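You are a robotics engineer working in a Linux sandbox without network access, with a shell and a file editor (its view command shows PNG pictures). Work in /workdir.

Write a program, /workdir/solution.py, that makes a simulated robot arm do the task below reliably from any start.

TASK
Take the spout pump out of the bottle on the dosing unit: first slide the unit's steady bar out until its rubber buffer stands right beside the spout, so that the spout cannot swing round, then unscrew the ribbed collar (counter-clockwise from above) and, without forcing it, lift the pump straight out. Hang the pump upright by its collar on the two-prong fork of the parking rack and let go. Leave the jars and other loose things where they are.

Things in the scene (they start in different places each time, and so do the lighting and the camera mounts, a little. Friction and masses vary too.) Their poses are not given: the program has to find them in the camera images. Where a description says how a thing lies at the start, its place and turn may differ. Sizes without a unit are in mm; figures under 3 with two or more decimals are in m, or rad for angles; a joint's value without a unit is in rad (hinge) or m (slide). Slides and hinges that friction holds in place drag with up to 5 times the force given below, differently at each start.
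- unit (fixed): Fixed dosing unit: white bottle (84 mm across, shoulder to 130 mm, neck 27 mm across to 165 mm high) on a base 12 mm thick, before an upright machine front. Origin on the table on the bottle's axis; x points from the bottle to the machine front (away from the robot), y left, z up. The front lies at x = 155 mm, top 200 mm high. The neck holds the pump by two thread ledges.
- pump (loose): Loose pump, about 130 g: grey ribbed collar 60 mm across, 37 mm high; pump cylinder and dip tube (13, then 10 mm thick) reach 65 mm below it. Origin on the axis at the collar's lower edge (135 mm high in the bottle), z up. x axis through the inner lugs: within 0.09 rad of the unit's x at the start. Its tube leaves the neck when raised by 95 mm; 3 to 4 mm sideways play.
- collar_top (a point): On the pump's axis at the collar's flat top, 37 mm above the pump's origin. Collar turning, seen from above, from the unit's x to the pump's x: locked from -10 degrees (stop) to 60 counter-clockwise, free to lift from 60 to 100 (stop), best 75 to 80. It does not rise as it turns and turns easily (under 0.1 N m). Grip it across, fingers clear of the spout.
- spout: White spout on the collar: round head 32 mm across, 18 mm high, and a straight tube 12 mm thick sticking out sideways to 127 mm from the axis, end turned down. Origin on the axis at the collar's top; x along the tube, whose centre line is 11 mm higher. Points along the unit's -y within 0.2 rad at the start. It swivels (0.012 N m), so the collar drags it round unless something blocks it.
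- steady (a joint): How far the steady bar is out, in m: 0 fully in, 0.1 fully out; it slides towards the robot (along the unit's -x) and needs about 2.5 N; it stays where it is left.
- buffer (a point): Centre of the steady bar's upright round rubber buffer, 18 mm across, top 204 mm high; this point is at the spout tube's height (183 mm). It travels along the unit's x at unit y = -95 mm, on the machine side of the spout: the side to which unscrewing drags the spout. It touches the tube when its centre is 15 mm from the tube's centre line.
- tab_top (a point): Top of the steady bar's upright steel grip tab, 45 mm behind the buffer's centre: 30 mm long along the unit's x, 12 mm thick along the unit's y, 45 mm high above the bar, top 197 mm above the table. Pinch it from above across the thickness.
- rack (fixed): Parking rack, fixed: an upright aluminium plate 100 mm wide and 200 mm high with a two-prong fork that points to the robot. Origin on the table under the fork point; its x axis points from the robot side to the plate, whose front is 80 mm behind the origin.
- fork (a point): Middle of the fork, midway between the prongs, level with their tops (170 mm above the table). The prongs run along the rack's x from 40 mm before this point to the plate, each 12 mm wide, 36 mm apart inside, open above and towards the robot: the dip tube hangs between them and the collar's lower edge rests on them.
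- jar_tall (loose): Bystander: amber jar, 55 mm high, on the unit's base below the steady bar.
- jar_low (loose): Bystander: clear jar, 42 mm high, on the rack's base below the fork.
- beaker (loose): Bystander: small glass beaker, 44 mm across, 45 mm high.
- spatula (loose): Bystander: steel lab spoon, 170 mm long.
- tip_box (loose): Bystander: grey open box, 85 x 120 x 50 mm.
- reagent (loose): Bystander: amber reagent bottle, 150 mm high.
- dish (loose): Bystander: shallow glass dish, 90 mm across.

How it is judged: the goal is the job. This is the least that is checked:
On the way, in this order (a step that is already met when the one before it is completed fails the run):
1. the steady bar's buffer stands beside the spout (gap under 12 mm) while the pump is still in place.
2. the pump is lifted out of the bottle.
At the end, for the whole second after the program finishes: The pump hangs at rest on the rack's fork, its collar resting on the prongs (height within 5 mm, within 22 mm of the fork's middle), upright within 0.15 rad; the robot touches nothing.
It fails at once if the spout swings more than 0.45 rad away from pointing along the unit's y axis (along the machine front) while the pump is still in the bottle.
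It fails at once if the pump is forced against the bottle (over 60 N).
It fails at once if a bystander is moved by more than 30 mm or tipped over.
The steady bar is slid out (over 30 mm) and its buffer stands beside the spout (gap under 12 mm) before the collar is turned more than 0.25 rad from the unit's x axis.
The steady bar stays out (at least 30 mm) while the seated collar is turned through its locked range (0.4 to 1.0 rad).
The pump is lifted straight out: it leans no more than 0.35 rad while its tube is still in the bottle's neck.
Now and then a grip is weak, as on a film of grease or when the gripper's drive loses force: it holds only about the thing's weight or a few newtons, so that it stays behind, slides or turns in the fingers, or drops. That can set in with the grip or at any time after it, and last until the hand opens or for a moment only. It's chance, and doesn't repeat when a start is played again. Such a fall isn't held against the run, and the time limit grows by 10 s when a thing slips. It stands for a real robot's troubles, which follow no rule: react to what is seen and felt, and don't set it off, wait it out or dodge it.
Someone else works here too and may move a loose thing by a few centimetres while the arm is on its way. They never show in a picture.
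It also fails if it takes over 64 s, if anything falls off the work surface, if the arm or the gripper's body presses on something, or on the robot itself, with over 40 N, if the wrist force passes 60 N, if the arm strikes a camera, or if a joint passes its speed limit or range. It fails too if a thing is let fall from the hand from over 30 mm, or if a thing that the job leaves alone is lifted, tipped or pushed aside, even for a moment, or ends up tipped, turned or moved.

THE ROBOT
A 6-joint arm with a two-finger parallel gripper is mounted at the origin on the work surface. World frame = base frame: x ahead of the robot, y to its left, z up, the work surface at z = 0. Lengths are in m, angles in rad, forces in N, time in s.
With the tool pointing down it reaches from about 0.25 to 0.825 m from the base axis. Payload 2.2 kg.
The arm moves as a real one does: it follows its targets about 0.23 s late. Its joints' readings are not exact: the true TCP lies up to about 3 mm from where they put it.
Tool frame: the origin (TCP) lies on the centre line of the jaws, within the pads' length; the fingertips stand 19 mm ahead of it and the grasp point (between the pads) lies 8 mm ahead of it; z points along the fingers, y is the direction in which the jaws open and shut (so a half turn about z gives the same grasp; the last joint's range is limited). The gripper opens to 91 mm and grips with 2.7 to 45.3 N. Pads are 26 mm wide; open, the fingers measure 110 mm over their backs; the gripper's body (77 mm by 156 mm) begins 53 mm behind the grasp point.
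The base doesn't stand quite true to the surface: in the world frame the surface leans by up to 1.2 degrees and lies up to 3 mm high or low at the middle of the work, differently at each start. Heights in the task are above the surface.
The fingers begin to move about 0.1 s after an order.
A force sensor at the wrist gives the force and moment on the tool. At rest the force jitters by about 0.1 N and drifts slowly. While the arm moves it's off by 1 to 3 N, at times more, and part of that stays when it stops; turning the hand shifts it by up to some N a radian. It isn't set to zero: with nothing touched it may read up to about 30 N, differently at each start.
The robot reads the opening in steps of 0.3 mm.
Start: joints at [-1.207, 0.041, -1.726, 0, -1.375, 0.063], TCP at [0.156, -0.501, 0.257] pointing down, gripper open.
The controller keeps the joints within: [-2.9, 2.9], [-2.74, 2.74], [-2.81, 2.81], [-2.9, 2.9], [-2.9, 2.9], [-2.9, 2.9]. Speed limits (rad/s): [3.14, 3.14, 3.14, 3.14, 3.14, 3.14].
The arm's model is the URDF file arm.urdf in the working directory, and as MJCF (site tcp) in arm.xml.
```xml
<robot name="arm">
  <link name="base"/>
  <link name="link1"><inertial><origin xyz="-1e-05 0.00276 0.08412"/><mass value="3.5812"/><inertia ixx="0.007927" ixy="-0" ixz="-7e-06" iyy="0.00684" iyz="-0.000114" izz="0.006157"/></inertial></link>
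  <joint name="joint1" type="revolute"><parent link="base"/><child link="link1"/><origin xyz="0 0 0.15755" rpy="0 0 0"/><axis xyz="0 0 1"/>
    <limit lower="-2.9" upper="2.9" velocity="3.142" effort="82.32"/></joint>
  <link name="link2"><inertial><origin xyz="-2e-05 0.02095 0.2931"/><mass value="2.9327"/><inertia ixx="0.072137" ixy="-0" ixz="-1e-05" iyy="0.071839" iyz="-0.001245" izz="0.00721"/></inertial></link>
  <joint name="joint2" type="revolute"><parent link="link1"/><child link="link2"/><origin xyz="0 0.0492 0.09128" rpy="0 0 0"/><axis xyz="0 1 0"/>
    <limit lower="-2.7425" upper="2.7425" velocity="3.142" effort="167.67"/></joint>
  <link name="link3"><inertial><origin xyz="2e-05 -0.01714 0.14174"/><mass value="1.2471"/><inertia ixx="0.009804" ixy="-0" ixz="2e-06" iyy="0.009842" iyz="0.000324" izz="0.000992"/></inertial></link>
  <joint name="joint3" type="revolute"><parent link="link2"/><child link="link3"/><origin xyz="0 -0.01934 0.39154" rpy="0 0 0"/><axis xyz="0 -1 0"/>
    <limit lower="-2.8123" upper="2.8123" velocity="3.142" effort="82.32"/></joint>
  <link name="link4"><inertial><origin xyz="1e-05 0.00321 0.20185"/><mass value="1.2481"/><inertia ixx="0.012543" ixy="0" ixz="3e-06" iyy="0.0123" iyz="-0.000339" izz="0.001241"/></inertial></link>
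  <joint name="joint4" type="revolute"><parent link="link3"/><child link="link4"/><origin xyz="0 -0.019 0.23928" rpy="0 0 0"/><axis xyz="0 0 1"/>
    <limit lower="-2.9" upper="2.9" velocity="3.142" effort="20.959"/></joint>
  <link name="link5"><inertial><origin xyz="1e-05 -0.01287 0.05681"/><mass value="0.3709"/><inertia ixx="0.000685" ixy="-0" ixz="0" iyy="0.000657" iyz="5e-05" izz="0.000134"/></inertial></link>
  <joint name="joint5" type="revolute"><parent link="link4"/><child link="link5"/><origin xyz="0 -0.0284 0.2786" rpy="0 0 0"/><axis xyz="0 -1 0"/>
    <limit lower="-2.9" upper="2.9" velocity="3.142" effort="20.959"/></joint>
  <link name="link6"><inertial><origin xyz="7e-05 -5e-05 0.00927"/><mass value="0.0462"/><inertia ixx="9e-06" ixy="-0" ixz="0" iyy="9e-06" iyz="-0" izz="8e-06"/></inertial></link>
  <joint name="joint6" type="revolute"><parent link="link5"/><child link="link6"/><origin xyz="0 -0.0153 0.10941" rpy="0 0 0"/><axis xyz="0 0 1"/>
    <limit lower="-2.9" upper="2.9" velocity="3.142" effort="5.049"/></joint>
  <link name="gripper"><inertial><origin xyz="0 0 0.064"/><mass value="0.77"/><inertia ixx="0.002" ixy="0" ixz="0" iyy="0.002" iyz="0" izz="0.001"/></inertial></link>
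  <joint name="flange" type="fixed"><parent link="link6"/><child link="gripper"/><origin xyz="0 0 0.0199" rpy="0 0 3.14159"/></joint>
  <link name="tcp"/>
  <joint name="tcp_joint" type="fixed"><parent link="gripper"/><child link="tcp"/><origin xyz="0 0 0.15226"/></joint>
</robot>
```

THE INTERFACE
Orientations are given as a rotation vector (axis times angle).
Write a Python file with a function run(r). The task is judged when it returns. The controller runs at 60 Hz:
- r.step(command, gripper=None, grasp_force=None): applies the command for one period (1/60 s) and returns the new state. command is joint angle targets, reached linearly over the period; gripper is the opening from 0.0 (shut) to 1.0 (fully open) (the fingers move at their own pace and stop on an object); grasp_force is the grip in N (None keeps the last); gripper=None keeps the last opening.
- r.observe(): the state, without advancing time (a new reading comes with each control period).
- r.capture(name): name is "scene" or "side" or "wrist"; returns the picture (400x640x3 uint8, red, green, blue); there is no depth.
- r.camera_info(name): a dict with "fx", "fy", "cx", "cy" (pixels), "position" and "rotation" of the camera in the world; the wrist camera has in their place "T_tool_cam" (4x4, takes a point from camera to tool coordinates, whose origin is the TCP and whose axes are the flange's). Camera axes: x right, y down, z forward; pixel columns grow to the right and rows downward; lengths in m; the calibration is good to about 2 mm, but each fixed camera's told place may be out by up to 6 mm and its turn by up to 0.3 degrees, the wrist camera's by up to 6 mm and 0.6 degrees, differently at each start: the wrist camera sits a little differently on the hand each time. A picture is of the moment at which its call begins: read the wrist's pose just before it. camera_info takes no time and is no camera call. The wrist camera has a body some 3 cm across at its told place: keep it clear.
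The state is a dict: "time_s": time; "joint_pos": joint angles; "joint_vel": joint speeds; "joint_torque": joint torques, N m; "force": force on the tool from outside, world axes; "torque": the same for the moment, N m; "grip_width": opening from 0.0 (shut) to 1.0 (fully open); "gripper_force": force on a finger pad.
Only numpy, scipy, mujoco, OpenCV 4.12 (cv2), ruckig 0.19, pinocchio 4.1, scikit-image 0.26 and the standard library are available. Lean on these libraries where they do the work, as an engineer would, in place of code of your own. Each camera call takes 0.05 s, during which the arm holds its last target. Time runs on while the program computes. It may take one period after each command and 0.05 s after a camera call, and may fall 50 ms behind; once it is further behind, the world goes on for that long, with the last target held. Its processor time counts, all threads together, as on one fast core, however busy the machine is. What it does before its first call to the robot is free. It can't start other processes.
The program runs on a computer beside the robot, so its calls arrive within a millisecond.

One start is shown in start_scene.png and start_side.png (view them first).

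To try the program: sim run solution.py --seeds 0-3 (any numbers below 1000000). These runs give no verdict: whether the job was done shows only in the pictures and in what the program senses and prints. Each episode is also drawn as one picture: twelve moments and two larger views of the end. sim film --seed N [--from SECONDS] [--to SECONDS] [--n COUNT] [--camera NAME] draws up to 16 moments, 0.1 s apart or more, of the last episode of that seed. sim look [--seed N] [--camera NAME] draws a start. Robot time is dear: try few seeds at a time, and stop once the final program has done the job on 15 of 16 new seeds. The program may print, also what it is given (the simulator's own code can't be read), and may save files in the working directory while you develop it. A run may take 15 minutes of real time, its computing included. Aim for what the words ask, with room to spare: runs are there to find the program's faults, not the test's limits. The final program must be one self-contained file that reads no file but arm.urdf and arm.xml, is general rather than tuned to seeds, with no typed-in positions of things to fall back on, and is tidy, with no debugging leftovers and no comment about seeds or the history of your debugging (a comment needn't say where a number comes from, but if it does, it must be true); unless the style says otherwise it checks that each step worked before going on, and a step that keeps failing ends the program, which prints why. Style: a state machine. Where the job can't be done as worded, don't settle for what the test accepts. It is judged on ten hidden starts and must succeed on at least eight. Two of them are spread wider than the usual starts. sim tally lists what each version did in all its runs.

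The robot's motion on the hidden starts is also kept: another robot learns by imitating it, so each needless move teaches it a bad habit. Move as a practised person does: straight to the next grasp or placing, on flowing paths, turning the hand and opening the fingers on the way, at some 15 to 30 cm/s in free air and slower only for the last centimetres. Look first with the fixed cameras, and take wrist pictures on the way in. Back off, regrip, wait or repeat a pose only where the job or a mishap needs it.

View /workdir/start_scene.png

View /workdir/start_side.png

```bash
cd /workdir; ls -la; cat arm.xml; sim --help; nproc
```

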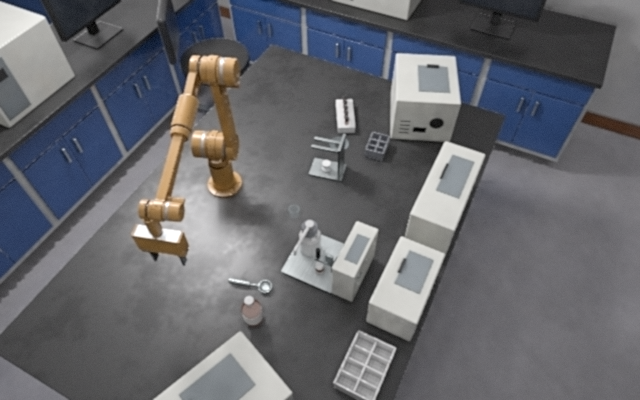

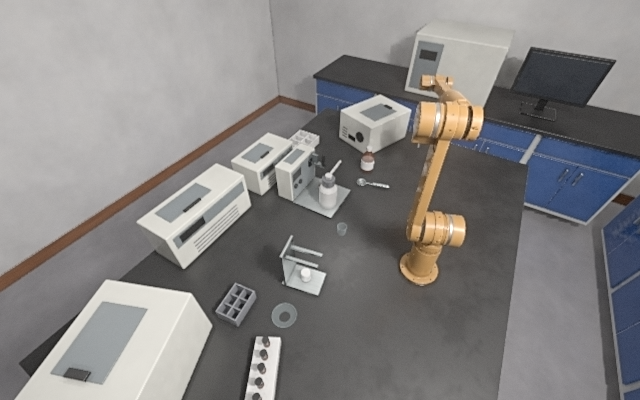

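```text
total 688
drwxr-xr-x  3 agent agent   4096 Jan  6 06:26 .
drwxr-xr-x 23 root  root    4096 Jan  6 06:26 ..
-rw-r--r--  1 agent agent   3023 Jan  1  1970 arm.urdf
-rw-r--r--  1 agent agent   2060 Jan  1  1970 arm.xml
drwxr-xr-x  2 agent agent   4096 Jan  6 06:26 pics
-rw-r--r--  1 agent agent 347765 Jan  1  1970 start_scene.png
-rw-r--r--  1 agent agent 334185 Jan  1  1970 start_side.png
<mujoco model="arm">
  <compiler angle="radian" eulerseq="XYZ"/>
  <worldbody>
    <body name="link1" pos="0 0 0.15755" euler="0 0 0">
      <joint name="joint1" axis="0 0 1" range="-2.9 2.9" armature="1.78"/>
      <inertial pos="-1e-05 0.00276 0.08412" mass="3.5812" fullinertia="0.007927 0.00684 0.006157 -0 -7e-06 -0.000114"/>
      <body name="link2" pos="0 0.0492 0.09128" euler="0 0 0">
        <joint name="joint2" axis="0 1 0" range="-2.7425 2.7425" armature="4.34"/>
        <inertial pos="-2e-05 0.02095 0.2931" mass="2.9327" fullinertia="0.072137 0.071839 0.00721 -0 -1e-05 -0.001245"/>
        <body name="link3" pos="0 -0.01934 0.39154" euler="0 0 0">
          <joint name="joint3" axis="0 -1 0" range="-2.8123 2.8123" armature="1.6"/>
          <inertial pos="2e-05 -0.01714 0.14174" mass="1.2471" fullinertia="0.009804 0.009842 0.000992 -0 2e-06 0.000324"/>
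          <body name="link4" pos="0 -0.019 0.23928" euler="0 0 0">
            <joint name="joint4" axis="0 0 1" range="-2.9 2.9" armature="0.279"/>
            <inertial pos="1e-05 0.00321 0.20185" mass="1.2481" fullinertia="0.012543 0.0123 0.001241 0 3e-06 -0.000339"/>
            <body name="link5" pos="0 -0.0284 0.2786" euler="0 0 0">
              <joint name="joint5" axis="0 -1 0" range="-2.9 2.9" armature="0.121"/>
              <inertial pos="1e-05 -0.01287 0.05681" mass="0.3709" fullinertia="0.000685 0.000657 0.000134 -0 0 5e-05"/>
              <body name="link6" pos="0 -0.0153 0.10941" euler="0 0 0">
                <joint name="joint6" axis="0 0 1" range="-2.9 2.9" armature="0.0127"/>
                <inertial pos="7e-05 -5e-05 0.00927" mass="0.0462" fullinertia="9e-06 9e-06 8e-06 -0 0 -0"/>
                <body name="gripper" pos="0 0 0.0199" euler="0 0 3.14159">
                  <inertial pos="0 0 0.064" mass="0.77" diaginertia="0.002 0.002 0.001"/>
                  <site name="tcp" pos="0 0 0.15226"/>
                </body>
              </body>
            </body>
          </body>
        </body>
      </body>
    </body>
  </worldbody>
</mujoco>usage: sim [-h] {run,look,film,tally} ...

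positional arguments:
  {run,look,film,tally}

options:
  -h, --help            show this help message and exit
4
```

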